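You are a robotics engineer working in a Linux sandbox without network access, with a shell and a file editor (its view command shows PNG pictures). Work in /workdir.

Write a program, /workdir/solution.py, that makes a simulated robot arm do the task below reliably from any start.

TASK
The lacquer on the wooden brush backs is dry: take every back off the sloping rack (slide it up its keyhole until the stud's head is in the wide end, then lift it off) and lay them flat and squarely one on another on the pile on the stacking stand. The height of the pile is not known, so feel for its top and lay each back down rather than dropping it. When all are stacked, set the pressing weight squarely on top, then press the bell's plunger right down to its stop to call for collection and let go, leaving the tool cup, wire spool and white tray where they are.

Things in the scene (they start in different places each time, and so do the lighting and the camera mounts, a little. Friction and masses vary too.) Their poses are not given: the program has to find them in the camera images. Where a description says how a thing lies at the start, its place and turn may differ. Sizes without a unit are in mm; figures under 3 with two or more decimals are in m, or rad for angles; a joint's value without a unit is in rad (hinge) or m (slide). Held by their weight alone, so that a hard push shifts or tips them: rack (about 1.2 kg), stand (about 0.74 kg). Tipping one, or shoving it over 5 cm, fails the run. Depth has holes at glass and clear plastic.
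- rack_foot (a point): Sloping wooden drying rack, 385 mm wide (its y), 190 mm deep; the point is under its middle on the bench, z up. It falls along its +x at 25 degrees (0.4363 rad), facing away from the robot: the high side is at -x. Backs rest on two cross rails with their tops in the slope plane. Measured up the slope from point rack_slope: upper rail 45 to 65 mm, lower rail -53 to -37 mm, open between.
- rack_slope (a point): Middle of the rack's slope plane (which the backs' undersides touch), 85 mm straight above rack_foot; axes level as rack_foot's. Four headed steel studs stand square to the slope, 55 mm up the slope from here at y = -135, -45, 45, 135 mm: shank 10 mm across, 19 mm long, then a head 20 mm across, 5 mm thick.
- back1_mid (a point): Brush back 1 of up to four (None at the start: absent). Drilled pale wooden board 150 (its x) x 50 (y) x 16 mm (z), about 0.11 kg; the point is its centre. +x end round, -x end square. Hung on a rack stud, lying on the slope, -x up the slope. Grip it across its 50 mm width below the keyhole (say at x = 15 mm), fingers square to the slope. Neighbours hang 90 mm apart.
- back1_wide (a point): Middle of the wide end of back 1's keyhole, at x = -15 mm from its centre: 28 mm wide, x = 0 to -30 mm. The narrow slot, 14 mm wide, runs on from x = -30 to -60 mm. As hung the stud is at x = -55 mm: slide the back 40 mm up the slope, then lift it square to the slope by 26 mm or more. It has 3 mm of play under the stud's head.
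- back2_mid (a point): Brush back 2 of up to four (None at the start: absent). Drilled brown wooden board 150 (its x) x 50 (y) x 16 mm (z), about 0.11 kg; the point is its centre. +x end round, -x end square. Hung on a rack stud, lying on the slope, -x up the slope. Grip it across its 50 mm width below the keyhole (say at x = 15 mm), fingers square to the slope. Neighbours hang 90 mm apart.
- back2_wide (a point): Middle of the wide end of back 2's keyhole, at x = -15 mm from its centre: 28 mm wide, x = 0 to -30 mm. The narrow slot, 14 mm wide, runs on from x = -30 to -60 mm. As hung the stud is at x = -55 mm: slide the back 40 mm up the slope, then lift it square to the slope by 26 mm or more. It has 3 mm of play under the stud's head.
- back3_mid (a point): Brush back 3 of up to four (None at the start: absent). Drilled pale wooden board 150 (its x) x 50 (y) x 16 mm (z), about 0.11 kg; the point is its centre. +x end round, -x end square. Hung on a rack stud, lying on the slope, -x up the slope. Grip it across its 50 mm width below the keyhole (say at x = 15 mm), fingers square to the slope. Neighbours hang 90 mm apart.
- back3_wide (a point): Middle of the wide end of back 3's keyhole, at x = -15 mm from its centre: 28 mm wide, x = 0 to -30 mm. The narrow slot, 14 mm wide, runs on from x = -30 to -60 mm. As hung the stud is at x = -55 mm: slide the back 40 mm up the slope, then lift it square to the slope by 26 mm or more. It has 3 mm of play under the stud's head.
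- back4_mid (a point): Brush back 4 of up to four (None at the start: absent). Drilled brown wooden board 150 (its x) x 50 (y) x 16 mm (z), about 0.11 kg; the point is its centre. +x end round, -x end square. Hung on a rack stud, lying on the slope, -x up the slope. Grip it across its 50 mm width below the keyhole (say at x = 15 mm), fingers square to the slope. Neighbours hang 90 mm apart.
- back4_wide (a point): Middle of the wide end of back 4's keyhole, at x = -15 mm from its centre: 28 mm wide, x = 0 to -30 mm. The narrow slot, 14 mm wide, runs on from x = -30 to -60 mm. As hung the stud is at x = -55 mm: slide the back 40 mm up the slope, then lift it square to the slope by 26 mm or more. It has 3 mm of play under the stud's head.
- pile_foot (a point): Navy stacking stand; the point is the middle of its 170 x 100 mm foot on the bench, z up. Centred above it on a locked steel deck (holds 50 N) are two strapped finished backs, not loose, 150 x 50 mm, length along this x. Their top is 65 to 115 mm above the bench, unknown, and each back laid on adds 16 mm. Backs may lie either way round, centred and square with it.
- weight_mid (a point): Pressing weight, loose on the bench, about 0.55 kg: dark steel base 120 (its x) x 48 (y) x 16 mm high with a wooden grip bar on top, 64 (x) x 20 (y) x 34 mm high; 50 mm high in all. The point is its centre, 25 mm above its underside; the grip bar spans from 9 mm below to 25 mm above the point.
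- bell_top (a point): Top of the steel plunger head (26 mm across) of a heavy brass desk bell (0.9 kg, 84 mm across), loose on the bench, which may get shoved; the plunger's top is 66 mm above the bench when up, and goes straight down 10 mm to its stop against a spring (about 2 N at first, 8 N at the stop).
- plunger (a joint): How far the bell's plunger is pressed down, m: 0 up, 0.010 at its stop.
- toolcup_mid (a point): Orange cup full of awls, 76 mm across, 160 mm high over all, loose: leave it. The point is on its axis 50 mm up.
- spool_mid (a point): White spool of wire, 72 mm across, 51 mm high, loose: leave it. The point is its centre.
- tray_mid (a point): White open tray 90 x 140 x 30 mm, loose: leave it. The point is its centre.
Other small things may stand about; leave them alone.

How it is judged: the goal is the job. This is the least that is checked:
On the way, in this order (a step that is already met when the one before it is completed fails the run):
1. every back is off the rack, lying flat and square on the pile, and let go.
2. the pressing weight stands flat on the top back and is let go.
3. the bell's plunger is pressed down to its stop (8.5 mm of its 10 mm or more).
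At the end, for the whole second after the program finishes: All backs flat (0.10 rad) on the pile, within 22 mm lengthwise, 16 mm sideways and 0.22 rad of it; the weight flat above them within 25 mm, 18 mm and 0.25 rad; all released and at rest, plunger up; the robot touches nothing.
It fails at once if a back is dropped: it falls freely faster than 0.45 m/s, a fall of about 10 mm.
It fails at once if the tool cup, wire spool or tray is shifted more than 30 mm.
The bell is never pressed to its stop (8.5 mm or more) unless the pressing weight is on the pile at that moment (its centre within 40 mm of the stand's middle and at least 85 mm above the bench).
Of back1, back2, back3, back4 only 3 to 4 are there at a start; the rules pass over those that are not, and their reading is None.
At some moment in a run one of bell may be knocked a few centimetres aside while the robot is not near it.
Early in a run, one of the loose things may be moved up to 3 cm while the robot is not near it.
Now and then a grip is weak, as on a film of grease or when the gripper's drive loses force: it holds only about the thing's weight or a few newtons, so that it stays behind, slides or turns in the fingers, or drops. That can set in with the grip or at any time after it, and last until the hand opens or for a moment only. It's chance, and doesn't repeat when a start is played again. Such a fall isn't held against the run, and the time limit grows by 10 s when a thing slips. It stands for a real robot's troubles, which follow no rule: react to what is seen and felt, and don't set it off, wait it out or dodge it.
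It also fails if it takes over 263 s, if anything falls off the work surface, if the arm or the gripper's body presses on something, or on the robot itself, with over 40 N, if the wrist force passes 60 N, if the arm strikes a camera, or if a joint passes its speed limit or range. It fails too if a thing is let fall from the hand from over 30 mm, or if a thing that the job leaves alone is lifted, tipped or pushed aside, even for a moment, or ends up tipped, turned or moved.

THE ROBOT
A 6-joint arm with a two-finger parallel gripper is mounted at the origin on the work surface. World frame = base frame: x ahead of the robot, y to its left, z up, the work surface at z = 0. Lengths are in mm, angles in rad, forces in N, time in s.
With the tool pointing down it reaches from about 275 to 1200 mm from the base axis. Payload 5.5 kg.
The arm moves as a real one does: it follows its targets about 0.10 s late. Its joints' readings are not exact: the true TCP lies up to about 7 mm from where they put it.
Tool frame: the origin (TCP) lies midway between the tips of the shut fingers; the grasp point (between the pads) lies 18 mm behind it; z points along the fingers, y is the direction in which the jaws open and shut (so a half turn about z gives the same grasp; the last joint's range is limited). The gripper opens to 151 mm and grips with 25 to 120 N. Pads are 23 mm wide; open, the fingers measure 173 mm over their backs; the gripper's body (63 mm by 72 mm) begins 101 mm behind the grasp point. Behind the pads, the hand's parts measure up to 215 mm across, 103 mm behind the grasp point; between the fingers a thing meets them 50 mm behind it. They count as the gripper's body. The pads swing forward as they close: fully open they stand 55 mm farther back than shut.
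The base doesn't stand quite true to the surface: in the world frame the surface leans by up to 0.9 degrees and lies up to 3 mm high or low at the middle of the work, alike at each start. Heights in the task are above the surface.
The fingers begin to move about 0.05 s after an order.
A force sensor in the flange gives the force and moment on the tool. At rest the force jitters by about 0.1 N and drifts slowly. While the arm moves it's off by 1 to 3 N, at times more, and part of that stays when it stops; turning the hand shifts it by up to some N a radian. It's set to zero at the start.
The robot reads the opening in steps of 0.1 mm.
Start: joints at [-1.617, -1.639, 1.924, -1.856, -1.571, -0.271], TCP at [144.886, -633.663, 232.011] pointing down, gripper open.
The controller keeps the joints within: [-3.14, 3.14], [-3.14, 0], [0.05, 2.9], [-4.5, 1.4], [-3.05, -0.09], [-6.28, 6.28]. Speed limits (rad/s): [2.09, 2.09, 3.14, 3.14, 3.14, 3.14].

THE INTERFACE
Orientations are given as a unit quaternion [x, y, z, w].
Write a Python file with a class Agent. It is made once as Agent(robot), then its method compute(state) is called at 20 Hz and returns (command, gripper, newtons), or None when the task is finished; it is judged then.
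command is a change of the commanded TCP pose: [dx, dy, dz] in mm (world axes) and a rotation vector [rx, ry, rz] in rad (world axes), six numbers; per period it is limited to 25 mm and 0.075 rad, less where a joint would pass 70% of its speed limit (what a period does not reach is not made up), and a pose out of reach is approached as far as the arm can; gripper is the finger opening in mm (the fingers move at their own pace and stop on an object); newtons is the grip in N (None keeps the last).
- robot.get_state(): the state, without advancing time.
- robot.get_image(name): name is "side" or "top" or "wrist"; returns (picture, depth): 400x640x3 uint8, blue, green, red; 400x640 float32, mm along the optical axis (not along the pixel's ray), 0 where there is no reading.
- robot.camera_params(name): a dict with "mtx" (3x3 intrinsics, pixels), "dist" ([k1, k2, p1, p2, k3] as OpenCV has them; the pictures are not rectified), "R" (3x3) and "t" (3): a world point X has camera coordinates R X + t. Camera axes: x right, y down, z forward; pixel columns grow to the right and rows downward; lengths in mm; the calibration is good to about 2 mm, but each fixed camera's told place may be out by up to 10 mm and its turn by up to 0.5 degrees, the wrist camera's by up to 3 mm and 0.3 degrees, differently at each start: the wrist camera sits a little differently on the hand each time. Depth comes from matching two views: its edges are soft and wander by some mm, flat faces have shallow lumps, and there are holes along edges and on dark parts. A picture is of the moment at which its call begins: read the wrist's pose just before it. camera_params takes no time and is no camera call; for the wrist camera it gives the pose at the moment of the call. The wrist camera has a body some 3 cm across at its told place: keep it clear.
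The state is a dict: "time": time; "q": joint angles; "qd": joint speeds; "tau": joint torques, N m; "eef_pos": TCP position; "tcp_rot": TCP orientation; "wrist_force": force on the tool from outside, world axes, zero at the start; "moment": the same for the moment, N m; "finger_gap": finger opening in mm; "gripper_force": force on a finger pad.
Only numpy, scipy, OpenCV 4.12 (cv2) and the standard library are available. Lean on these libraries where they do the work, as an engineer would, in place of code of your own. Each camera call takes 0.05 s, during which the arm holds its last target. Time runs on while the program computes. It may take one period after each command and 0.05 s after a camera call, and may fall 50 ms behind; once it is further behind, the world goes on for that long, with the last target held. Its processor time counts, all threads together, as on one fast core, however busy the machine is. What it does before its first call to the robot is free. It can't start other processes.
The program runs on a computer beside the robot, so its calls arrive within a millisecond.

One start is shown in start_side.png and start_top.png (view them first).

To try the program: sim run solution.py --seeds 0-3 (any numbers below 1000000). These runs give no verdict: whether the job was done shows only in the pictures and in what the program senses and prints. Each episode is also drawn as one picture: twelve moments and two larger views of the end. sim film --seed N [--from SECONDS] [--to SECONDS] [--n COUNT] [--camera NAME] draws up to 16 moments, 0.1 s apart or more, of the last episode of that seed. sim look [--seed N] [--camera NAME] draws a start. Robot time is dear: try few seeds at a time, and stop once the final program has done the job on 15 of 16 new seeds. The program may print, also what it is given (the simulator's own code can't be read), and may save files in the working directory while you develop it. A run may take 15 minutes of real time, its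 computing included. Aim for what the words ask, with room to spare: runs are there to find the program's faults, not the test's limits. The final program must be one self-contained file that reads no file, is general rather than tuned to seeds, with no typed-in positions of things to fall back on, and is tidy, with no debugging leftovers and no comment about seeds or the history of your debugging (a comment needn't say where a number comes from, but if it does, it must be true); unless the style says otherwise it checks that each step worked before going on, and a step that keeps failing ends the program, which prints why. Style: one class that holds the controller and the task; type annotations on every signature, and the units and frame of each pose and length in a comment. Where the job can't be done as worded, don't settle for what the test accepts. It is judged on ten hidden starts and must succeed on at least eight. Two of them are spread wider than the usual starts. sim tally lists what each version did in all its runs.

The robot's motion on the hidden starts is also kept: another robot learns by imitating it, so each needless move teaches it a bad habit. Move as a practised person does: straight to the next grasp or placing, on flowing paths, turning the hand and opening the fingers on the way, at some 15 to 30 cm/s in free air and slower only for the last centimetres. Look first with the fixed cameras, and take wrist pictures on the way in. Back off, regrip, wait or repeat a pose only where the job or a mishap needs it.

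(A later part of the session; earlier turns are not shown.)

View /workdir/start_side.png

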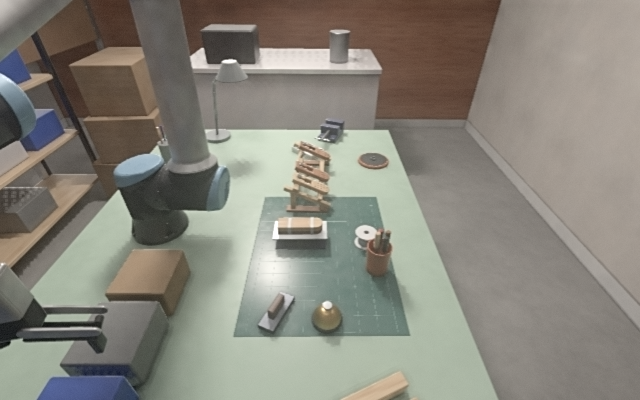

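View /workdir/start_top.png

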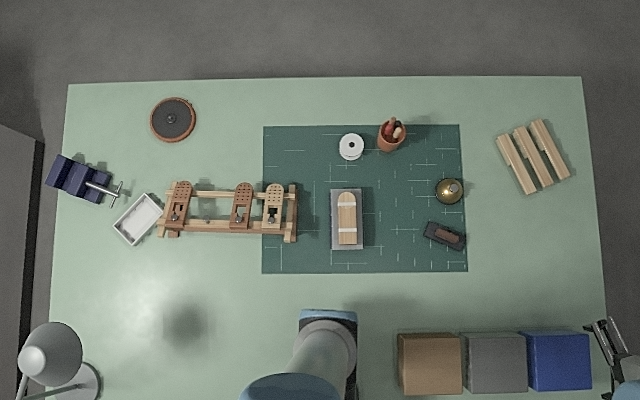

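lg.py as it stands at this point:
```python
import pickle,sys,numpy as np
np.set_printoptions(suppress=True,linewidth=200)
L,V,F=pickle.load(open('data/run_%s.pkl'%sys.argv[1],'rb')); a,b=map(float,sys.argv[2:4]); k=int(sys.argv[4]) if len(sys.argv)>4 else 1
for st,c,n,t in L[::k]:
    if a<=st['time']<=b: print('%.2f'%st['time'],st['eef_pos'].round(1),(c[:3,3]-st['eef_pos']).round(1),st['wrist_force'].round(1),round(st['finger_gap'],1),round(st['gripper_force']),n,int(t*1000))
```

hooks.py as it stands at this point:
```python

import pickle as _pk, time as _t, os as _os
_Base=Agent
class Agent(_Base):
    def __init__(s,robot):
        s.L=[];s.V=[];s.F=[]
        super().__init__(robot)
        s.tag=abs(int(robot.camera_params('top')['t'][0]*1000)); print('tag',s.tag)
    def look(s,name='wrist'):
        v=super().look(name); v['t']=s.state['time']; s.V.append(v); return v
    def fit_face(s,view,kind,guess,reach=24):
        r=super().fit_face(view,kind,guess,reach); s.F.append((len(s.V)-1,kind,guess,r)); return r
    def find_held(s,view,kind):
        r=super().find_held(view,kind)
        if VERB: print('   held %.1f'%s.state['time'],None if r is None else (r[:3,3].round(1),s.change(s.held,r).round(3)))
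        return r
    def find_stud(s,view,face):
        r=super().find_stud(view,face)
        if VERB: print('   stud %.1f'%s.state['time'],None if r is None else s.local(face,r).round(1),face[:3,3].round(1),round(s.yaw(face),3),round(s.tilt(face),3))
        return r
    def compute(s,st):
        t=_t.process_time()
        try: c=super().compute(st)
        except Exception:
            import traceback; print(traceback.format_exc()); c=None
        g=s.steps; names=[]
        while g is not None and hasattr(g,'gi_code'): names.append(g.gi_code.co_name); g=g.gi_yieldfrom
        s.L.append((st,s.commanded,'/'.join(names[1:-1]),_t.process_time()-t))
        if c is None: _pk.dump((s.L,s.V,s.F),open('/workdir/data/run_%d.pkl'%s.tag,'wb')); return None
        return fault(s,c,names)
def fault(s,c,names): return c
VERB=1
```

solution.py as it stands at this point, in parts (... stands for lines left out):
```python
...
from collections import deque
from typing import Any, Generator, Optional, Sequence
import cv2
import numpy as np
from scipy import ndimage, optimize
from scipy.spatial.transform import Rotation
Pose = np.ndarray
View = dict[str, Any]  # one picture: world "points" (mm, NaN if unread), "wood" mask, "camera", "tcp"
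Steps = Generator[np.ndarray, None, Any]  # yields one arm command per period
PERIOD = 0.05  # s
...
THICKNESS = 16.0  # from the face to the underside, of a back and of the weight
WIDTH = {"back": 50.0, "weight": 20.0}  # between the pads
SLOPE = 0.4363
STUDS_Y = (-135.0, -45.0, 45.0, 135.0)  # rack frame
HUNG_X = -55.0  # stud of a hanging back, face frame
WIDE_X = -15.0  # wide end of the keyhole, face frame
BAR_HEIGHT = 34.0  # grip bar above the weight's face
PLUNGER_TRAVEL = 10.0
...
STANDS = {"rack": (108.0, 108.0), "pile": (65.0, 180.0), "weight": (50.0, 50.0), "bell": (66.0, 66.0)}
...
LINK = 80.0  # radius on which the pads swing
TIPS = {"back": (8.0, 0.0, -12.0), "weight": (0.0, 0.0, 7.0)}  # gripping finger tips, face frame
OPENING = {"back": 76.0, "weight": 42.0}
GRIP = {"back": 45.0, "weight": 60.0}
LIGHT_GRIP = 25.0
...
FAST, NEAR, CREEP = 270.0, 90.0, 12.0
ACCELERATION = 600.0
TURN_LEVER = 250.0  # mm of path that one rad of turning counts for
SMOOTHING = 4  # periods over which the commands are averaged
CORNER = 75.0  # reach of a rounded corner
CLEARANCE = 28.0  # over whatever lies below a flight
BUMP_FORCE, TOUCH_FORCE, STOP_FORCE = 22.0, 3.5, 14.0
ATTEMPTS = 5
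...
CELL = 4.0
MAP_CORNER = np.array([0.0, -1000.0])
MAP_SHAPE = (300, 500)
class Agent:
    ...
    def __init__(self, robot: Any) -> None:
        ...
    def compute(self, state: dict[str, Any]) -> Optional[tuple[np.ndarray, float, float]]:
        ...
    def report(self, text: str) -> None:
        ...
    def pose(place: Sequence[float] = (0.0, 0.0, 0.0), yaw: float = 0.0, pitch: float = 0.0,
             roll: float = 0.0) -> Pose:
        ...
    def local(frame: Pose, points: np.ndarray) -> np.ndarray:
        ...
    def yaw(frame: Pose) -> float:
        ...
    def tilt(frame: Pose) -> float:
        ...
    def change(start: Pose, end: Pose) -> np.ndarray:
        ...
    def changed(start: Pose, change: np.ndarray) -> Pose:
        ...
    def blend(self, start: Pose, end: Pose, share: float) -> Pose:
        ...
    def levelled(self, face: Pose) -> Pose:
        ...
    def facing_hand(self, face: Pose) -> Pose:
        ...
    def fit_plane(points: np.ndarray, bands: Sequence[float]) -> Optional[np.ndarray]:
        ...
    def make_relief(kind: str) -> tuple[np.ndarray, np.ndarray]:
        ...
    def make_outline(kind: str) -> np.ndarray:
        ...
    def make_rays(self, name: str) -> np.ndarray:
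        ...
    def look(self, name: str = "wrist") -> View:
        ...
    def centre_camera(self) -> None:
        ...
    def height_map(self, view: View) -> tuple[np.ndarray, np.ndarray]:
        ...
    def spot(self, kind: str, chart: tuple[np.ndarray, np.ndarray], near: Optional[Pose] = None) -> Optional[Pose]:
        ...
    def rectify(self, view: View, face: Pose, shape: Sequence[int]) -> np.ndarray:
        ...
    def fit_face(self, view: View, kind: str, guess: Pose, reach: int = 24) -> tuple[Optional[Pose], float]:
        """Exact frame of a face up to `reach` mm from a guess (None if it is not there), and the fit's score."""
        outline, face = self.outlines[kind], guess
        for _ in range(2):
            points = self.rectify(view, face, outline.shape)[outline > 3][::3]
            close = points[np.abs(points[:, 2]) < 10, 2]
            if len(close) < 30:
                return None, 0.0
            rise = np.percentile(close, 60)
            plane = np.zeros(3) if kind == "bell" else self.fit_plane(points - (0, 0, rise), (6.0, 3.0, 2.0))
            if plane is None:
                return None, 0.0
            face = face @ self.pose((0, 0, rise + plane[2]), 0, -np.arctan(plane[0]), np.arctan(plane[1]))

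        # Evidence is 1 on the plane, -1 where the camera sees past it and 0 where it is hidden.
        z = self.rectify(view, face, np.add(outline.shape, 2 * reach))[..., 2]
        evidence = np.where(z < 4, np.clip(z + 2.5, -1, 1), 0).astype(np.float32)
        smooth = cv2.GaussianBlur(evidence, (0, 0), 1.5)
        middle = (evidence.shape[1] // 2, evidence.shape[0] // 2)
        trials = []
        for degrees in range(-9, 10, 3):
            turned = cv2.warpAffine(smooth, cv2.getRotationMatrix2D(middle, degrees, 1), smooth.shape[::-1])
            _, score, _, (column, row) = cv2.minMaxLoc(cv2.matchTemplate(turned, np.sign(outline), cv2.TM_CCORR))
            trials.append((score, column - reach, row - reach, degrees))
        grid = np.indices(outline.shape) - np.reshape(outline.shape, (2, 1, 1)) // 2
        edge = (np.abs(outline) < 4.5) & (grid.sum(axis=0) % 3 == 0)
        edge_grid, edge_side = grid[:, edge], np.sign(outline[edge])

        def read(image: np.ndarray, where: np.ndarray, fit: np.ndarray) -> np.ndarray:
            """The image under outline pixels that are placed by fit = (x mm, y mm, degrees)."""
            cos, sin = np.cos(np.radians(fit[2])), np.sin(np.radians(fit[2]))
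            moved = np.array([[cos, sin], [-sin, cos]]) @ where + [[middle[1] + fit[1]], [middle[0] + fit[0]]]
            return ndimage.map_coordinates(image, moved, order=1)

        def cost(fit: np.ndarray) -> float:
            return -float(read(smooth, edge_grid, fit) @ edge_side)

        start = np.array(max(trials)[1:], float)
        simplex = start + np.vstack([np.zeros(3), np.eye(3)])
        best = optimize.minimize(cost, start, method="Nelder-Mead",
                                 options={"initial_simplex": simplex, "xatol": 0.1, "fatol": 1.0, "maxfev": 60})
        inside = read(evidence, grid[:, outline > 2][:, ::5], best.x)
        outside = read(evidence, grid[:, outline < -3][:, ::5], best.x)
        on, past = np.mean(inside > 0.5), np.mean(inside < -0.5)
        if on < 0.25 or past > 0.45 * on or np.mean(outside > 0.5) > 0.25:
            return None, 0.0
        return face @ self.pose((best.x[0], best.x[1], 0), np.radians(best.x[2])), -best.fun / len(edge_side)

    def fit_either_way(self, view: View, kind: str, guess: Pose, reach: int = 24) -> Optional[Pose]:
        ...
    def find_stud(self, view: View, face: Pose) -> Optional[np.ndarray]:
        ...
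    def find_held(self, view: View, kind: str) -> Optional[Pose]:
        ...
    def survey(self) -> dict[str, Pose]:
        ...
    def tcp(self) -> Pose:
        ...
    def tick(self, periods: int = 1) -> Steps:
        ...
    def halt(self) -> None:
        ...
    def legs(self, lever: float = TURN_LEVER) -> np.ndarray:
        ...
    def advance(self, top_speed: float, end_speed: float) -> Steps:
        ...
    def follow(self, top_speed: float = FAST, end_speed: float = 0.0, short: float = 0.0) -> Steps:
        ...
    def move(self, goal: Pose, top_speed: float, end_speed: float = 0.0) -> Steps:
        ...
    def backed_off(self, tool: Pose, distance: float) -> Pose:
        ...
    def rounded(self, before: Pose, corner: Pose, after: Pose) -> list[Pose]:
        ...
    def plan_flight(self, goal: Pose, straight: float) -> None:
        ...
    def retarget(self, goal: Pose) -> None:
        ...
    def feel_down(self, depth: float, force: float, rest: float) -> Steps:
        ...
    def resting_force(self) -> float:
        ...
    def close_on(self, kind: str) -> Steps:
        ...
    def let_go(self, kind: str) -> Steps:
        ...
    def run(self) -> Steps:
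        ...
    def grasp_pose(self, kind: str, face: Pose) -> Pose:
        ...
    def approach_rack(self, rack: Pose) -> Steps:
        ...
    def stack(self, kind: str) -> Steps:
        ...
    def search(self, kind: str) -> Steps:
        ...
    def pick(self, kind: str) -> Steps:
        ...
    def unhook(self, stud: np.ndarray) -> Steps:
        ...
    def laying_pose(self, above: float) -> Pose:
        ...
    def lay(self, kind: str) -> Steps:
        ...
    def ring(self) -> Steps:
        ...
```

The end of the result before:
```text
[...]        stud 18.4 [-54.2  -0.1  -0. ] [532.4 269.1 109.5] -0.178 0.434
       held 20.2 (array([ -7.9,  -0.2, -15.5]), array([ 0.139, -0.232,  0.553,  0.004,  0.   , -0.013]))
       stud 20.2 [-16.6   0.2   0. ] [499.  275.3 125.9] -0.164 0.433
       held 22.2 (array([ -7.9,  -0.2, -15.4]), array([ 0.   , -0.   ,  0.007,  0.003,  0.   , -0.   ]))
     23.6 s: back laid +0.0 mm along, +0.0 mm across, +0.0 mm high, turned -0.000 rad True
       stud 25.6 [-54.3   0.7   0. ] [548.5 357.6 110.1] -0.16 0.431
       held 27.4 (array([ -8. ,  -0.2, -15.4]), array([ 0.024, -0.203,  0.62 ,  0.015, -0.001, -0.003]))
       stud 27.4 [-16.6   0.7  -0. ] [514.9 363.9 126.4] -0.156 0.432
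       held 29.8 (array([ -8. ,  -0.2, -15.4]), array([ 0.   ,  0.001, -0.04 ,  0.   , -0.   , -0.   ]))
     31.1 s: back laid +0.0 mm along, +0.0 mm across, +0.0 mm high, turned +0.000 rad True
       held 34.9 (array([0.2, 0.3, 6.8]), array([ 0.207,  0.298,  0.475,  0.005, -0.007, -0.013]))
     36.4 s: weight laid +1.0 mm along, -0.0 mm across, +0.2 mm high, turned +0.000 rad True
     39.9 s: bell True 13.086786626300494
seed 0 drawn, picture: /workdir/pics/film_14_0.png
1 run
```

View /workdir/pics/film_14_0.png

```bash
cd /workdir; python3 - <<'E'
s=open('hooks.py').read()
s=s.replace("v['t']=s.state['time']; s.V.append(v); return v","s.V.append(dict(t=s.state['time'],name=name,camera=v['camera'],tcp=v['tcp'],raw=s.robot.last)); return v")
s=s.replace("super().__init__(robot)","super().__init__(Tap(robot))")
s=s.replace("_Base=Agent","""class Tap:
    def __init__(s,r): s.r=r; s.get_state=r.get_state; s.camera_params=r.camera_params
    def get_image(s,n): s.last=s.r.get_image(n); return s.last
_Base=Agent""")
s=s.replace("        if c is None: _pk","""        if c is None:
            for v in s.V: v['raw']=(cv2.imencode('.jpg',v['raw'][0])[1],cv2.imencode('.png',np.clip(v['raw'][1]*10,0,65535).astype('u2'))[1])
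        if c is None: _pk""")
open('hooks.py','w').write(s)
E
sed -i 's/moved, order=1)/moved, order=2, prefilter=False)/; s/(0, 0), 1.5)/(0, 0), 1.2)/' solution.py
cat solution.py hooks.py > dev.py; sim run dev.py --seeds 1-3; python3 lg.py 27064 2.5 11.5;
```

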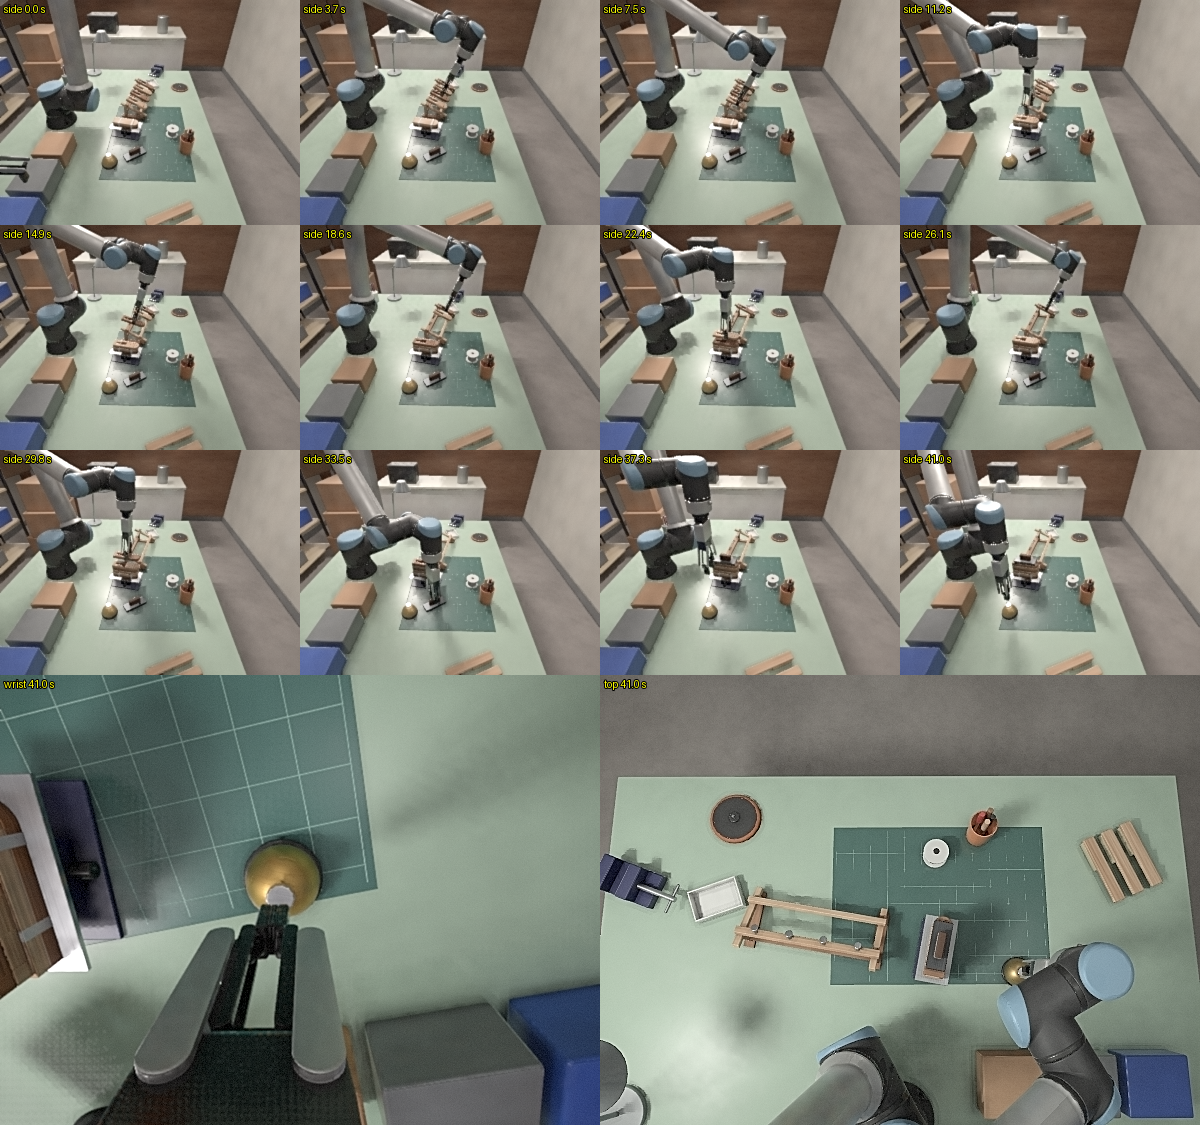

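```text
seed 1: ran (33.07 s, 0.12 s of it while the program computed)
  peaks (forces smoothed over 0.04 s; joint_speed as a share of its limit): {'wrist_N': 25.94, 'joint_speed': 0.42}
  printed:
    tag 27064
      0.1 s: 3 backs hang on the rack
       stud 3.5 [-53.6   0.3  -0. ] [674.5 -27.1 108. ] 0.166 0.435
       held 5.3 (array([ -7.3,   0. , -15.6]), array([ 0.678,  0.016,  0.419,  0.008,  0.   , -0.005]))
       stud 5.3 [-16.3   0.3   0. ] [641.9 -32.3 124.2] 0.172 0.434
       held 6.9 (array([ -7.2,  -0.1, -15.6]), array([ 0.123, -0.118,  0.013, -0.004, -0.   ,  0.003]))
      8.3 s: back laid +0.3 mm along, -0.3 mm across, -0.3 mm high, turned -0.002 rad True
       stud 9.8 [-54.1  -1.    0. ] [660.8  62.2 108.3] 0.158 0.432
       held 11.6 (array([ -7.3,   0.1, -15.4]), array([ 0.727,  0.086,  0.557,  0.016, -0.   , -0.012]))
       stud 11.6 [-16.2   1.2   0. ] [627.8  55.9 124.5] 0.171 0.432
       held 13.4 (array([ -7. ,  -0.1, -15.4]), array([ 0.235, -0.173,  0.065, -0.002, -0.001, -0.001]))
     14.8 s: back laid -0.3 mm along, -0.2 mm across, +0.0 mm high, turned -0.004 rad True
       stud 16.5 [-53.4  -0.2   0. ] [646.4 151.  109.1] 0.161 0.434
       held 18.3 (array([ -7.2,   0.1, -15.3]), array([ 0.817,  0.08 ,  0.69 ,  0.023,  0.   , -0.004]))
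       stud 18.3 [-17.2   0.7   0. ] [613.8 145.5 125. ] 0.165 0.434
       held 20.4 (array([ -7.2,  -0. , -15.3]), array([-0.011, -0.092, -0.002, -0.   ,  0.   , -0.004]))
     21.8 s: back laid +0.4 mm along, -0.0 mm across, +0.1 mm high, turned -0.002 rad True
       held 25.8 (array([0.7, 0.1, 7.1]), array([ 0.704,  0.141,  0.751,  0.004, -0.001, -0.006]))
     27.2 s: weight laid +0.3 mm along, +0.2 mm across, +0.0 mm high, turned +0.009 rad True
     30.7 s: bell True 13.531805396092537
seed 2: ran (40.08 s, 0.18 s of it while the program computed)
  peaks (forces smoothed over 0.04 s; joint_speed as a share of its limit): {'wrist_N': 21.93, 'joint_speed': 0.25}
  printed:
    tag 12200
      0.1 s: 4 backs hang on the rack
       stud 3.5 [-54.4  -0.1  -0. ] [624.2  -9.4 106.1] -0.146 0.433
       held 5.3 (array([ -7.4,   0.3, -16.1]), array([ 0.591,  0.257, -0.118, -0.005, -0.   ,  0.002]))
       stud 5.3 [-16.3   0.9   0. ] [590.8  -4.8 123.1] -0.148 0.433
       held 6.8 (array([ -7.7,   0.2, -16.1]), array([-0.336, -0.073,  0.009,  0.002,  0.   , -0.001]))
      8.2 s: back laid +0.4 mm along, -0.2 mm across, -1.1 mm high, turned -0.006 rad True
       stud 9.5 [-53.9   0.5   0. ] [637.8  79.8 106.4] -0.15 0.432
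       held 11.3 (array([ -7.4,   0.4, -16.2]), array([ 0.576,  0.388, -0.151,  0.005,  0.001, -0.003]))
       stud 11.3 [-17.1   0.6   0. ] [604.9  84.9 123.2] -0.147 0.431
       held 13.0 (array([ -7.8,   0.3, -16.1]), array([-0.361, -0.124,  0.01 , -0.002, -0.   , -0.003]))
     14.4 s: back laid +0.6 mm along, -0.3 mm across, +0.1 mm high, turned -0.005 rad True
       stud 16.0 [-54.1   0.4   0. ] [651.1 169.  107.1] -0.142 0.431
       held 17.8 (array([ -7.4,   0.1, -16.1]), array([ 0.594,  0.131, -0.061,  0.007, -0.001,  0.009]))
       stud 17.8 [-17.1   0.7   0. ] [618.2 174.  123.8] -0.151 0.432
       held 19.9 (array([ -7.4,   0.3, -16.1]), array([ 0.008,  0.131, -0.007, -0.004,  0.   , -0.01 ]))
     21.2 s: back laid +0.1 mm along, -0.0 mm across, +0.0 mm high, turned -0.010 rad True
       stud 23.1 [-54.2   0.1   0. ] [664.9 258.3 107.4] -0.138 0.43
       held 25.0 (array([ -7.4,   0.3, -16.1]), array([ 0.587,  0.332, -0.134,  0.007, -0.   ,  0.003]))
       stud 25.0 [-17.6   1.8  -0. ] [632.  262.7 124.1] -0.141 0.43
       held 27.4 (array([ -7.9,   0.1, -16.2]), array([-0.536, -0.201, -0.034,  0.   , -0.   , -0.006]))
     28.8 s: back laid +0.2 mm along, -0.3 mm across, +0.1 mm high, turned -0.010 rad True
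       held 32.8 (array([-0.3,  0.6,  6.5]), array([-0.256,  0.599,  0.166,  0.001, -0.003, -0.003]))
     34.2 s: weight laid +0.5 mm along, -0.0 mm across, +0.0 mm high, turned -0.003 rad True
     37.6 s: bell True 10.794051488321557
seed 3: ran (37.73 s, 0.17 s of it while the program computed)
  peaks (forces smoothed over 0.04 s; joint_speed as a share of its limit): {'wrist_N': 17.22, 'joint_speed': 0.33}
  printed:
    tag 5620
      0.1 s: 4 backs hang on the rack
       stud 3.5 [-54.   0.   0.] [487.2 104.7 108.9] 0.029 0.434
       held 5.3 (array([ -7. ,  -0.4, -15.4]), array([ 1.011e+00, -4.050e-01,  6.260e-01,  3.000e-03, -1.000e-03,
           -8.000e-03]))
       stud 5.3 [-16.8   0.5   0. ] [454.3 104.2 124.7] 0.037 0.435
       held 6.8 (array([ -7.3,  -0.2, -15.4]), array([-0.337,  0.194, -0.007,  0.002,  0.   , -0.001]))
      8.1 s: back laid +0.6 mm along, +0.1 mm across, +0.3 mm high, turned +0.001 rad True
       stud 9.4 [-54.1  -1.1   0. ] [484.6 194.9 109.7] 0.033 0.431
       held 11.2 (array([ -6.6,  -0.1, -15.2]), array([ 1.363e+00, -6.600e-02,  7.980e-01,  6.000e-03, -1.000e-03,
           -8.000e-03]))
       stud 11.2 [-16.2   2.    0. ] [451.8 192.8 125.3] 0.043 0.433
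       held 13.0 (array([ -6.5,  -0.1, -15.2]), array([ 0.129, -0.08 , -0.003, -0.003,  0.001,  0.002]))
     14.3 s: back laid +0.2 mm along, +0.1 mm across, +0.1 mm high, turned -0.002 rad True
       stud 15.9 [-53.8  -0.4   0. ] [482.7 285.8 110.1] 0.029 0.431
       held 17.7 (array([ 24.9,  -0.4, -14.7]), array([ 3.2902e+01, -4.3600e-01,  1.3160e+00,  3.0000e-03, -1.0000e-03,
            1.0000e-03]))
     17.7 s: back: it slid in the fingers
       stud 18.4 [-54.7  -0.6   0. ] [483.4 285.9 109.7] 0.024 0.432
       held 20.3 (array([ -8.1,  -0.4, -15.3]), array([-0.083, -0.379,  0.733,  0.001, -0.001, -0.008]))
       stud 20.3 [-14.6   0.6  -0. ] [448.1 284.9 126.5] 0.032 0.434
       held 22.4 (array([ -8.1,  -0.4, -15.3]), array([-0.044, -0.046, -0.004,  0.   ,  0.   , -0.001]))
     23.8 s: back laid +0.3 mm along, +0.1 mm across, -0.0 mm high, turned -0.005 rad True
       stud 25.7 [-53.5  -0.2   0. ] [480.7 376.2 110.6] 0.025 0.433
       held 27.5 (array([ -7.4,  -0.3, -15.2]), array([ 0.632, -0.297,  0.817,  0.003,  0.001, -0.01 ]))
       stud 27.5 [-16.5   0.1  -0. ] [447.6 375.5 126.2] 0.036 0.431
       held 29.9 (array([ -7.5,  -0.2, -15.2]), array([-0.125,  0.067, -0.032, -0.003,  0.   , -0.003]))
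     31.2 s: back laid +0.1 mm along, +0.1 mm across, +0.0 mm high, turned -0.006 rad True
     35.0 s: weight: the pile is not where it was seen
     35.4 s: weight: the pile is not where it was seen
     35.8 s: weight: the pile is not where it was seen
     36.0 s: weight: the pile is not where it was seen
     36.3 s: weight: the pile is not where it was seen
    Giving up: the weight is not on the pile after 5 attempts.
seed 1 drawn, picture: /workdir/pics/film_17_1.png
seed 2 drawn, picture: /workdir/pics/film_17_2.png
seed 3 drawn, picture: /workdir/pics/film_17_3.png
3 run
2.52 [ 499.  -234.7  192.9] [25.6 29.1 -2.9] [ 1.7  3.8 -0.2] 76.0 0 approach_rack/follow/advance 0
2.58 [ 507.9 -224.7  191.9] [25.6 29.1 -2.9] [ 2.1  4.2 -1.6] 76.0 0 approach_rack/follow/advance 1
2.62 [ 516.9 -214.6  190.9] [25.6 29.1 -2.9] [ 2.1  3.8 -0.2] 76.0 0 approach_rack/follow/advance 0
2.67 [ 525.8 -204.5  189.9] [25.6 29.1 -2.9] [ 2.7  3.2 -0.3] 76.0 0 approach_rack/follow/advance 0
2.73 [ 534.7 -194.4  188.9] [25.6 29.1 -2.9] [ 2.2  2.  -0.8] 76.0 0 approach_rack/follow/advance 0
2.77 [ 543.7 -184.4  187.9] [25.6 29.1 -2.9] [ 1.5  3.4 -0.2] 76.0 0 approach_rack/follow/advance 2
2.83 [ 552.6 -174.3  186.9] [25.6 29.2 -2.9] [ 2.   3.3 -0.7] 76.0 0 approach_rack/follow/advance 1
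2.88 [ 561.5 -164.2  186. ] [25.6 29.2 -2.9] [ 1.9  4.5 -1.7] 76.0 0 approach_rack/follow/advance 2
2.92 [ 570.5 -154.2  185. ] [25.6 29.2 -2.9] [ 1.4  3.6 -0.9] 76.0 0 approach_rack/follow/advance 0
2.98 [ 579.4 -144.1  184. ] [25.6 29.2 -2.9] [ 0.9  3.8 -1.8] 76.0 0 approach_rack/follow/advance 1
3.02 [ 588.3 -134.   183. ] [25.6 29.2 -2.9] [ 2.3  3.1 -1.4] 76.0 0 approach_rack/follow/advance 0
3.08 [ 597.3 -124.   182. ] [25.6 29.2 -2.9] [ 1.7  3.5 -2.1] 76.0 0 stack/pick/follow/advance 89
3.17 [ 611.5 -107.6  180.2] [20.3 22.9 -2.2] [ 1.   3.  -1.6] 76.0 0 stack/pick/follow/advance 0
3.23 [ 617.1 -101.4  179.7] [23.7 26.8 -2.6] [ 1.1  2.5 -2. ] 76.0 0 stack/pick/follow/advance 0
3.27 [624.6 -93.  179. ] [25.  28.5 -3. ] [ 2.   3.8 -2.1] 76.0 0 stack/pick/follow/advance 0
3.33 [633.2 -83.5 178.1] [25.3 29.1 -3.6] [ 1.3  4.6 -2.1] 76.0 0 stack/pick/follow/advance 0
3.38 [642.  -73.6 177.1] [24.8 29.2 -4.9] [ 1.6  3.9 -2. ] 76.0 0 stack/pick/follow/advance 0
3.42 [650.8 -63.6 175.8] [23.4 28.8 -7.4] [ 3.3  5.1 -1. ] 76.0 0 stack/pick/follow/advance 0
3.48 [659.5 -53.5 174. ] [ 20.8  27.5 -11. ] [ 2.8  5.1 -0.9] 76.0 0 stack/pick/follow/advance 3
3.52 [667.7 -43.6 171.4] [ 17.5  23.7 -15.5] [ 1.1  5.4 -0.9] 76.0 0 stack/pick/follow/advance 94
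3.62 [678.5 -28.5 164.1] [  9.8  11.3 -16.5] [ 1.6  5.3 -2.7] 76.0 0 stack/pick/follow/advance 2
3.67 [682.  -24.2 160.4] [  7.8   6.7 -21.2] [ 1.4  5.3 -0.1] 76.0 0 stack/pick/follow/advance 1
3.73 [685.7 -20.4 154.4] [  4.5   0.3 -23.3] [ 3.5  7.3 -1. ] 76.0 0 stack/pick/follow/advance 1
3.77 [688.3 -18.4 146.6] [  0.6  -4.2 -23. ] [ 3.3  7.7 -1.1] 76.0 0 stack/pick/follow/advance 0
3.83 [689.6 -18.7 138.3] [ -2.7  -5.7 -21.4] [ 3.4  6.5 -2.3] 76.0 0 stack/pick/follow/advance 1
3.88 [689.4 -20.5 130.2] [ -5.   -4.8 -19.3] [ 2.6  6.3 -2.7] 76.0 0 stack/pick/follow/advance 0
3.92 [688.2 -22.5 122.9] [ -6.1  -3.3 -17.2] [ 1.9  5.2 -2.8] 76.0 0 stack/pick/follow/advance 1
3.98 [686.3 -24.1 116.2] [ -6.3  -2.1 -15.1] [ 1.3  5.3 -3. ] 76.0 0 stack/pick/follow/advance 3
4.03 [684.  -25.1 110.3] [ -5.7  -1.4 -13. ] [ 0.8  5.3 -2.4] 76.0 0 stack/pick/follow/advance 1
4.08 [681.8 -25.7 105.2] [ -4.9  -1.  -10.9] [ 1.7  5.8 -2.3] 76.0 0 stack/pick/follow/advance 0
4.12 [679.8 -26.1 100.8] [-3.9 -0.7 -8.6] [ 1.5  4.9 -2. ] 76.0 0 stack/pick/follow/advance 2
4.17 [678.1 -26.4  97.1] [-2.8 -0.5 -6.2] [ 1.8  5.3 -1.9] 76.0 0 stack/pick 0
4.22 [676.8 -26.7  94.3] [-1.8 -0.3 -4. ] [ 1.9  5.2 -2.6] 76.0 0 stack/pick 0
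4.28 [675.9 -26.8  92.3] [-0.8 -0.2 -2.1] [ 1.9  5.5 -2.1] 76.0 0 stack/pick 0
4.33 [675.3 -26.9  91. ] [-0.3 -0.1 -0.9] [ 1.6  5.5 -1.9] 76.0 0 stack/pick/close_on 0
4.38 [675.  -27.   90.4] [ 0.  -0.1 -0.2] [ 1.7  5.6 -1.7] 76.0 0 stack/pick/close_on 0
4.42 [674.9 -27.   90.1] [ 0.1 -0.  -0. ] [ 1.6  5.2 -1.8] 69.7 0 stack/pick/close_on 0
4.47 [675.  -27.   90.1] [ 0.1 -0.   0. ] [ 1.6  5.4 -1.7] 61.7 0 stack/pick/close_on 1
4.53 [675.  -27.   90.1] [ 0. -0.  0.] [ 1.9  5.6 -1.8] 53.7 0 stack/pick/close_on 0
4.58 [675.3 -27.1  90.4] [-0.3  0.  -0.3] [1.2 4.6 2.9] 47.8 48 stack/pick/close_on 0
4.62 [675.3 -27.1  90.5] [-0.9 -0.  -0.1] [2.4 5.6 4. ] 47.8 48 stack/pick/unhook/move/follow/advance 3
4.67 [675.3 -27.1  90.5] [-2.3 -0.2  0.6] [2.8 5.6 3.7] 47.8 48 stack/pick/unhook/move/follow/advance 2
4.72 [675.2 -27.1  90.6] [-4.6 -0.6  1.8] [5.7 6.  1. ] 47.8 48 stack/pick/unhook/move/follow/advance 0
4.78 [674.4 -27.3  91. ] [-7.3 -1.   3.2] [6.  6.2 1.3] 47.8 48 stack/pick/unhook/move/follow/advance 1
4.83 [672.8 -27.5  91.7] [-9.5 -1.4  4.4] [6.1 6.5 0.4] 47.8 48 stack/pick/unhook/move/follow/advance 1
4.88 [670.1 -27.9  93. ] [-10.8  -1.6   5.1] [5.4 6.  0.1] 47.8 48 stack/pick/unhook/move/follow/advance 0
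4.92 [666.7 -28.4  94.6] [-11.4  -1.7   5.5] [ 3.6  5.8 -1.9] 47.8 48 stack/pick/unhook/move/follow/advance 2
4.97 [662.9 -29.   96.4] [-11.4  -1.8   5.6] [ 2.7  5.2 -1.9] 47.8 47 stack/pick/unhook/move/follow/advance 2
5.03 [658.8 -29.6  98.4] [-10.8  -1.7   5.5] [ 2.   5.3 -3. ] 47.8 47 stack/pick/unhook/move/follow/advance 0
5.08 [654.9 -30.2 100.3] [-9.8 -1.6  5. ] [ 1.5  5.6 -3.1] 47.8 47 stack/pick/unhook/move/follow/advance 2
5.12 [651.2 -30.8 102.2] [-8.2 -1.3  4.2] [ 2.2  5.2 -2.4] 47.8 47 stack/pick/unhook/move/follow/advance 0
5.17 [647.9 -31.3 103.9] [-6.1 -1.   3.2] [ 1.4  5.1 -2.6] 47.8 47 stack/pick/unhook 0
5.22 [645.2 -31.8 105.3] [-4.1 -0.7  2.1] [ 1.6  5.9 -2.6] 47.8 47 stack/pick/unhook 0
5.28 [643.2 -32.1 106.3] [-2.2 -0.4  1.1] [ 1.9  5.3 -2.7] 47.8 47 stack/pick/unhook 0
5.33 [642.  -32.3 107. ] [-0.8 -0.1  1.1] [ 1.3  5.4 -2.4] 47.8 47 stack/pick/unhook/move/follow/advance 63
5.42 [641.  -32.4 107.4] [0.9 0.1 2.1] [ 1.9  5.3 -3.2] 47.8 47 stack/pick/unhook/move/follow/advance 0
5.47 [641.  -32.4 107.7] [2.2 0.3 4.7] [ 1.5  5.4 -3.5] 47.8 47 stack/pick/unhook/move/follow/advance 0
5.53 [641.3 -32.3 108.5] [3.9 0.5 8.2] [ 1.9  5.3 -3.5] 47.8 47 stack/pick/unhook/move/follow/advance 0
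5.58 [642.  -32.1 110.2] [ 5.5  0.8 11.7] [ 1.6  5.2 -4.1] 47.8 47 stack/pick/unhook/move/follow/advance 1
5.62 [643.3 -31.9 113.2] [ 6.8  1.  14.4] [ 0.8  5.6 -4.1] 47.8 47 stack/pick/unhook/move/follow/advance 0
5.67 [645.3 -31.6 117.5] [ 7.6  0.7 16.5] [ 1.6  5.8 -4. ] 47.8 47 stack/lay/follow/advance 6
5.72 [647.7 -31.2 122.6] [ 7.4 -1.2 18.1] [ 1.4  5.9 -3.9] 47.8 47 stack/lay/follow/advance 1
5.78 [650.3 -31.  128.4] [ 5.9 -5.5 18.8] [ 1.9  6.8 -3.9] 47.8 47 stack/lay/follow/advance 0
5.83 [652.9 -31.6 134.7] [  3.1 -12.   18.4] [ 2.6  7.2 -3.7] 47.8 47 stack/lay/follow/advance 0
5.88 [654.9 -33.8 141.2] [ -1.  -19.8  16.4] [ 3.4  8.1 -3.3] 47.8 47 stack/lay/follow/advance 1
5.92 [655.8 -38.5 147.5] [ -5.5 -26.8  13.1] [ 3.3  9.  -3.7] 47.8 47 stack/lay/follow/advance 0
5.97 [655.2 -45.9 152.9] [ -9.2 -31.8   9.2] [ 2.5  7.6 -2.6] 47.8 47 stack/lay/follow/advance 3
6.03 [653.2 -55.8 157.2] [-11.9 -34.5   5.7] [ 3.8  6.7 -1.6] 47.8 47 stack/lay/follow/advance 1
6.08 [649.9 -67.3 160.1] [-13.5 -35.6   3.1] [ 3.3  5.1 -0.5] 47.8 47 stack/lay/follow/advance 0
6.12 [645.7 -79.5 161.9] [-14.3 -35.9   1.4] [ 2.7  6.4 -1.9] 47.8 47 stack/lay/follow/advance 0
6.17 [641.  -92.  162.8] [-14.6 -36.    0.5] [ 1.9  5.3 -1.7] 47.8 47 stack/lay/follow/advance 0
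6.22 [ 636.  -104.5  163.1] [-14.7 -35.9   0.1] [ 1.8  6.4 -1.5] 47.8 47 stack/lay/follow/advance 0
6.28 [ 631.  -117.   163.3] [-14.5 -36.    0.3] [ 2.   5.1 -1.4] 47.8 47 stack/lay/follow/advance 153
6.38 [ 622.6 -137.1  163.4] [-10.8 -28.5   0.7] [ 2.1  6.9 -2.1] 47.8 47 stack/lay/follow/advance 2
6.42 [ 619.6 -144.9  163.4] [-12.1 -33.5   1.3] [ 4.5  8.3 -1.9] 47.8 47 stack/lay/follow/advance 0
6.47 [ 615.7 -155.5  163.7] [-12.1 -35.6   1.6] [ 3.2  5.6 -2.9] 47.8 47 stack/lay/follow/advance 2
6.53 [ 611.4 -167.5  164.1] [-11.3 -35.9   0.9] [ 2.1  4.7 -1.7] 47.8 47 stack/lay/follow/advance 1
6.58 [ 607.3 -180.   164.7] [-10.  -35.2  -0.9] [ 0.3  5.3 -0.7] 47.8 47 stack/lay/follow/advance 0
6.62 [ 603.5 -192.4  164.9] [ -8.8 -33.4  -3.7] [ 1.7  4.7 -1.2] 47.8 47 stack/lay/follow/advance 0
6.67 [ 600.2 -204.6  164.5] [ -7.7 -30.5  -7.4] [ 0.4  3.5 -0.6] 47.8 47 stack/lay/follow/advance 1
6.72 [ 597.3 -216.1  163. ] [ -6.7 -26.6 -11.5] [0.7 2.7 0.5] 47.8 47 stack/lay/follow/advance 1
6.78 [ 594.8 -226.5  160.2] [ -5.9 -22.  -15.2] [ 0.3  4.  -0.5] 47.8 47 stack/lay/follow/advance 1
6.83 [ 592.6 -235.5  156. ] [ -4.9 -17.1 -17.9] [ 0.4  3.5 -1. ] 47.8 47 stack/lay/follow/advance 1
6.88 [ 590.7 -242.8  150.4] [ -3.7 -12.6 -19.3] [ 1.3  3.1 -0.2] 47.8 47 stack/lay/follow/advance 0
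6.92 [ 589.1 -248.4  144. ] [ -2.6  -8.8 -19.3] [-0.1  3.8 -0.8] 47.8 47 stack/lay/follow/advance 80
7.03 [ 586.7 -254.3  132.6] [ -0.6  -4.  -13.8] [ 0.4  4.5 -1.6] 47.8 47 stack/lay/follow/advance 2
7.08 [ 586.6 -255.9  128.8] [ -0.7  -3.  -15. ] [1.2 4.6 0.9] 47.8 47 stack/lay/follow/advance 3
7.12 [ 586.4 -257.3  123.8] [ -0.6  -1.8 -14.4] [0.9 4.7 0.2] 47.8 47 stack/lay/follow/advance 0
7.17 [ 586.1 -258.2  118.4] [ -0.3  -1.1 -12.5] [ 0.7  4.5 -1.5] 47.8 47 stack/lay/follow/advance 2
7.22 [ 585.8 -258.8  113.4] [ -0.1  -0.6 -10.1] [ 1.2  3.6 -2.2] 47.8 47 stack/lay/follow/advance 0
7.28 [ 585.6 -259.   109.1] [ 0.1 -0.4 -7.5] [ 1.6  3.5 -2. ] 47.8 47 stack/lay/feel_down/advance 1
7.33 [ 585.5 -259.1  105.7] [ 0.2 -0.2 -5.2] [ 1.1  3.9 -1.4] 47.8 47 stack/lay/feel_down/advance 0
7.38 [ 585.5 -259.2  103.2] [ 0.3 -0.2 -3.3] [ 1.2  4.1 -1.3] 47.8 47 stack/lay/feel_down/advance 0
7.42 [ 585.5 -259.2  101.5] [ 0.3 -0.2 -2.2] [ 1.   4.2 -1.4] 47.8 47 stack/lay/feel_down/advance 0
7.47 [ 585.5 -259.2  100.4] [ 0.2 -0.2 -1.7] [ 1.2  4.5 -0.8] 47.8 47 stack/lay/feel_down/advance 0
7.53 [ 585.6 -259.2   99.6] [ 0.2 -0.1 -1.6] [ 1.   4.4 -1. ] 47.8 47 stack/lay/feel_down/advance 0
7.58 [ 585.6 -259.3   99. ] [ 0.1 -0.1 -1.6] [ 1.3  4.3 -0.7] 47.8 47 stack/lay/feel_down/advance 0
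7.62 [ 585.6 -259.3   98.4] [ 0.1 -0.1 -1.6] [ 1.4  4.6 -1. ] 47.8 47 stack/lay/feel_down/advance 0
7.67 [ 585.6 -259.3   97.9] [ 0.1 -0.1 -1.6] [ 1.6  4.1 -0.8] 47.8 47 stack/lay/feel_down/advance 0
7.72 [ 585.7 -259.3   97.3] [ 0.1 -0.1 -1.6] [ 1.8  4.3 -0.7] 47.8 47 stack/lay/feel_down/advance 0
7.78 [ 585.7 -259.3   96.7] [ 0.1 -0.1 -1.6] [ 1.6  4.4 -0.4] 47.8 47 stack/lay/feel_down/advance 0
7.83 [ 585.7 -259.3   96.1] [ 0.1 -0.1 -1.6] [ 1.4  4.8 -0.3] 47.8 47 stack/lay/feel_down/advance 1
7.88 [ 585.7 -259.3   95.5] [ 0.1 -0.1 -1.6] [ 1.7  4.4 -0.6] 47.8 47 stack/lay/feel_down/advance 0
7.92 [ 585.9 -259.5   95.2] [0. 0. 0.] [-1.9  6.4 13.4] 47.8 49 stack/lay/let_go 0
7.97 [ 586.2 -259.8   95.2] [-0.3  0.3  0.1] [-2.4  7.2 18.2] 47.8 49 stack/lay/let_go 0
8.03 [ 586.  -259.6   95. ] [-0.1  0.1  0.3] [ 1.2  4.8 -0.1] 54.1 0 stack/lay/let_go 0
8.07 [ 585.9 -259.5   95.1] [ 0.  -0.   0.5] [1.4 4.5 0.7] 62.2 0 stack/lay/move/follow/advance 1
8.12 [ 585.9 -259.5   95.2] [-0.   0.   1.5] [1.8 4.3 0.6] 70.1 0 stack/lay/move/follow/advance 0
8.18 [ 585.9 -259.5   95.4] [0.  0.  3.6] [1.5 4.5 0.3] 75.6 0 stack/lay/move/follow/advance 1
8.22 [ 585.8 -259.4   96. ] [ 0.1 -0.   6.8] [ 1.2  4.4 -0.4] 76.0 0 stack/lay/move/follow/advance 2
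8.28 [ 585.7 -259.4   97.3] [ 0.1 -0.1 10. ] [ 0.9  4.2 -0.9] 76.0 0 stack/lay/move/follow/advance 0
8.32 [ 585.7 -259.3   99.8] [ 0.3  0.1 13.7] [ 1.2  4.7 -1.1] 76.0 0 stack/pick/follow/advance 126
8.43 [ 586.  -259.5  106.3] [ 0.2  1.2 14.6] [ 1.7  3.8 -0.6] 76.0 0 stack/pick/follow/advance 0
8.47 [ 585.8 -259.2  109.5] [ 1.2  3.5 19.9] [ 1.4  4.2 -2.7] 76.0 0 stack/pick/follow/advance 2
8.53 [ 585.7 -258.6  114.9] [ 2.7  8.  23.8] [ 0.6  3.7 -2.2] 76.0 0 stack/pick/follow/advance 1
8.57 [ 586.2 -257.1  122.2] [ 4.6 14.4 24.8] [ 1.   2.9 -1.8] 76.0 0 stack/pick/follow/advance 1
8.62 [ 587.2 -254.   130.6] [ 6.6 21.5 23.1] [ 0.6  2.9 -0.5] 76.0 0 stack/pick/follow/advance 2
8.68 [ 589.  -248.5  139.3] [ 8.3 28.  18.9] [-0.3  1.9 -0.6] 76.0 0 stack/pick/follow/advance 0
8.72 [ 591.6 -240.6  147.2] [ 9.4 32.6 13.7] [0.6 2.3 0.5] 76.0 0 stack/pick/follow/advance 1
8.78 [ 594.7 -230.6  153.6] [10.  35.4  8.7] [0.9 2.7 1.1] 76.0 0 stack/pick/follow/advance 0
8.82 [ 598.2 -219.   158. ] [10.3 36.7  4.7] [1.3 2.5 0.9] 76.0 0 stack/pick/follow/advance 1
8.88 [ 601.9 -206.6  160.7] [10.5 37.3  2.2] [1.2 3.3 0.7] 76.0 0 stack/pick/follow/advance 0
8.93 [ 605.6 -193.8  162.1] [10.6 37.4  0.8] [ 0.5  4.4 -0.4] 76.0 0 stack/pick/follow/advance 0
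8.97 [ 609.4 -180.8  162.8] [10.6 37.4  0.1] [ 0.8  3.7 -0.3] 76.0 0 stack/pick/follow/advance 2
9.03 [ 613.1 -167.9  163. ] [10.7 37.4 -0.1] [ 1.3  3.6 -0.8] 76.0 0 stack/pick/follow/advance 0
9.07 [ 616.9 -154.9  163. ] [10.8 37.4 -0.1] [ 1.1  3.9 -0.8] 76.0 0 stack/pick/follow/advance 0
9.12 [ 620.7 -141.9  163. ] [10.8 37.3 -0.1] [1.1 4.8 0.1] 76.0 0 stack/pick/follow/advance 2
9.18 [ 624.5 -128.9  163. ] [10.8 37.3 -0.1] [ 2.1  4.8 -0.6] 76.0 0 stack/pick/follow/advance 1
9.22 [ 628.3 -116.   163. ] [10.8 37.3 -0.1] [ 2.9  4.7 -0.3] 76.0 0 stack/pick/follow/advance 1
9.28 [ 632.1 -103.   163. ] [10.8 37.3 -0.1] [ 1.6  5.  -0.5] 76.0 0 stack/pick/follow/advance 0
9.32 [635.9 -90.1 163. ] [10.8 37.3 -0.1] [ 1.2  4.5 -0.6] 76.0 0 stack/pick/follow/advance 0
9.38 [639.8 -77.2 163. ] [10.8 37.3 -0.1] [ 0.9  3.4 -1. ] 76.0 0 stack/pick/follow/advance 1
9.43 [643.6 -64.2 163. ] [10.8 37.3 -0.1] [ 1.4  5.1 -1. ] 76.0 0 stack/pick/follow/advance 1
9.47 [647.4 -51.3 163. ] [10.8 37.3 -0.1] [ 1.1  4.6 -1.2] 76.0 0 stack/pick/follow/advance 2
9.53 [651.2 -38.3 163. ] [10.8 37.3 -0.1] [ 1.   4.7 -1.5] 76.0 0 stack/pick/follow/advance 1
9.57 [655.  -25.4 163. ] [10.7 37.3 -0.3] [1.9 6.1 0.2] 76.0 0 stack/pick/follow/advance 1
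9.62 [658.8 -12.4 163. ] [10.4 37.3 -1. ] [ 1.6  3.9 -0.3] 76.0 0 stack/pick/follow/advance 2
9.68 [662.6   0.5 162.9] [ 9.7 37.  -2.4] [ 2.5  4.8 -1.5] 76.0 0 stack/pick/follow/advance 0
9.72 [666.3  13.5 162.5] [ 8.3 36.  -4.8] [ 2.6  4.1 -1.2] 76.0 0 stack/pick/follow/advance 0
9.78 [669.7  26.2 161.6] [ 6.2 34.  -8.2] [1.9 4.7 0.1] 76.0 0 stack/pick/follow/advance 1
9.82 [672.6  38.6 159.8] [  4.   29.  -12.5] [3.5 5.8 0.3] 76.0 0 stack/pick/follow/advance 77
9.93 [675.5  57.2 154.3] [  1.2  13.9 -14.2] [ 1.1  5.6 -1.7] 76.0 0 stack/pick/follow/advance 1
9.97 [676.4  62.4 151.2] [ -0.1   8.5 -18.7] [1.8 5.5 0.3] 76.0 0 stack/pick/follow/advance 1
10.03 [677.   67.2 145.9] [ -1.8   1.2 -20.9] [ 3.   6.9 -0.2] 76.0 0 stack/pick/follow/advance 0
10.07 [676.8  69.8 139. ] [ -3.5  -3.7 -20.6] [ 3.5  7.4 -0.9] 76.0 0 stack/pick/follow/advance 2
10.12 [676.1  69.7 131.5] [ -5.   -5.2 -19.1] [ 3.3  6.7 -1. ] 76.0 0 stack/pick/follow/advance 2
10.18 [674.7  68.  124.3] [ -6.   -4.1 -17.2] [ 2.8  6.2 -1.5] 76.0 0 stack/pick/follow/advance 2
10.22 [672.9  66.1 117.7] [ -6.2  -2.8 -15.4] [ 2.4  5.1 -1.6] 76.0 0 stack/pick/follow/advance 0
10.28 [670.7  64.8 111.8] [ -5.8  -1.9 -13.4] [ 2.3  4.3 -1.6] 76.0 0 stack/pick/follow/advance 2
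10.32 [668.5  64.  106.6] [ -5.   -1.4 -11.3] [ 2.3  4.6 -1.3] 76.0 0 stack/pick/follow/advance 0
10.38 [666.4  63.4 102. ] [-4.  -1.1 -9.1] [ 2.   5.3 -1.8] 76.0 0 stack/pick/follow/advance 0
10.43 [664.7  63.   98.2] [-2.9 -0.8 -6.8] [ 1.7  5.5 -1.6] 76.0 0 stack/pick 0
10.47 [663.4  62.6  95.2] [-1.9 -0.5 -4.5] [ 2.1  5.4 -2.1] 76.0 0 stack/pick 0
10.53 [662.3  62.4  93. ] [-1.  -0.3 -2.5] [ 1.4  5.2 -2.2] 76.0 0 stack/pick 0
10.57 [661.7  62.2  91.5] [-0.3 -0.2 -1.1] [ 1.6  5.4 -2.3] 76.0 0 stack/pick/close_on 1
10.62 [661.4  62.1  90.8] [-0.  -0.1 -0.3] [ 2.3  5.2 -2.3] 76.0 0 stack/pick/close_on 1
10.68 [661.3  62.1  90.5] [ 0.1 -0.  -0. ] [ 1.8  5.3 -1.9] 69.7 0 stack/pick/close_on 0
10.72 [661.3  62.1  90.4] [ 0.1 -0.   0. ] [ 2.   5.2 -2. ] 61.7 0 stack/pick/close_on 0
10.78 [661.3  62.1  90.4] [ 0. -0.  0.] [ 2.1  5.3 -1.8] 53.7 0 stack/pick/close_on 1
10.82 [661.6  62.1  90.8] [-0.3  0.  -0.3] [-0.   5.3  3.3] 47.8 48 stack/pick/close_on 0
10.88 [661.7  62.   90.9] [-0.9 -0.1 -0.1] [2.5 6.2 4.5] 47.8 48 stack/pick/unhook/move/follow/advance 0
10.93 [661.6  62.   90.9] [-2.5 -0.4  0.7] [3.1 6.2 4.2] 47.8 48 stack/pick/unhook/move/follow/advance 0
10.97 [661.5  62.   91. ] [-4.8 -0.8  1.9] [6.2 6.4 1.5] 47.8 48 stack/pick/unhook/move/follow/advance 1
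11.03 [660.7  61.8  91.3] [-7.6 -1.3  3.3] [6.1 6.4 1. ] 47.8 48 stack/pick/unhook/move/follow/advance 0
11.07 [659.   61.5  92.2] [-9.7 -1.7  4.4] [5.6 6.2 1.1] 47.8 48 stack/pick/unhook/move/follow/advance 0
11.12 [656.2  61.   93.5] [-11.   -2.    5.2] [ 5.3  6.  -0.6] 47.8 48 stack/pick/unhook/move/follow/advance 0
11.18 [652.8  60.4  95.1] [-11.5  -2.1   5.5] [ 3.8  5.7 -0.8] 47.8 48 stack/pick/unhook/move/follow/advance 0
11.22 [648.9  59.7  97. ] [-11.4  -2.1   5.6] [ 2.9  5.8 -2. ] 47.8 47 stack/pick/unhook/move/follow/advance 0
11.28 [644.9  58.9  98.9] [-10.8  -2.    5.4] [ 2.2  5.9 -2.8] 47.8 47 stack/pick/unhook/move/follow/advance 0
11.32 [640.9  58.2 100.8] [-9.8 -1.9  5. ] [ 1.9  6.2 -2.9] 47.8 47 stack/pick/unhook/move/follow/advance 0
11.38 [637.2  57.5 102.7] [-8.2 -1.6  4.2] [ 2.3  5.7 -2.6] 47.8 47 stack/pick/unhook/move/follow/advance 0
11.43 [633.9  56.9 104.4] [-6.1 -1.2  3.2] [ 1.7  5.3 -3.4] 47.8 47 stack/pick/unhook 2
11.47 [631.2  56.4 105.8] [-4.1 -0.8  2.1] [ 1.7  4.9 -3.1] 47.8 47 stack/pick/unhook 0
```

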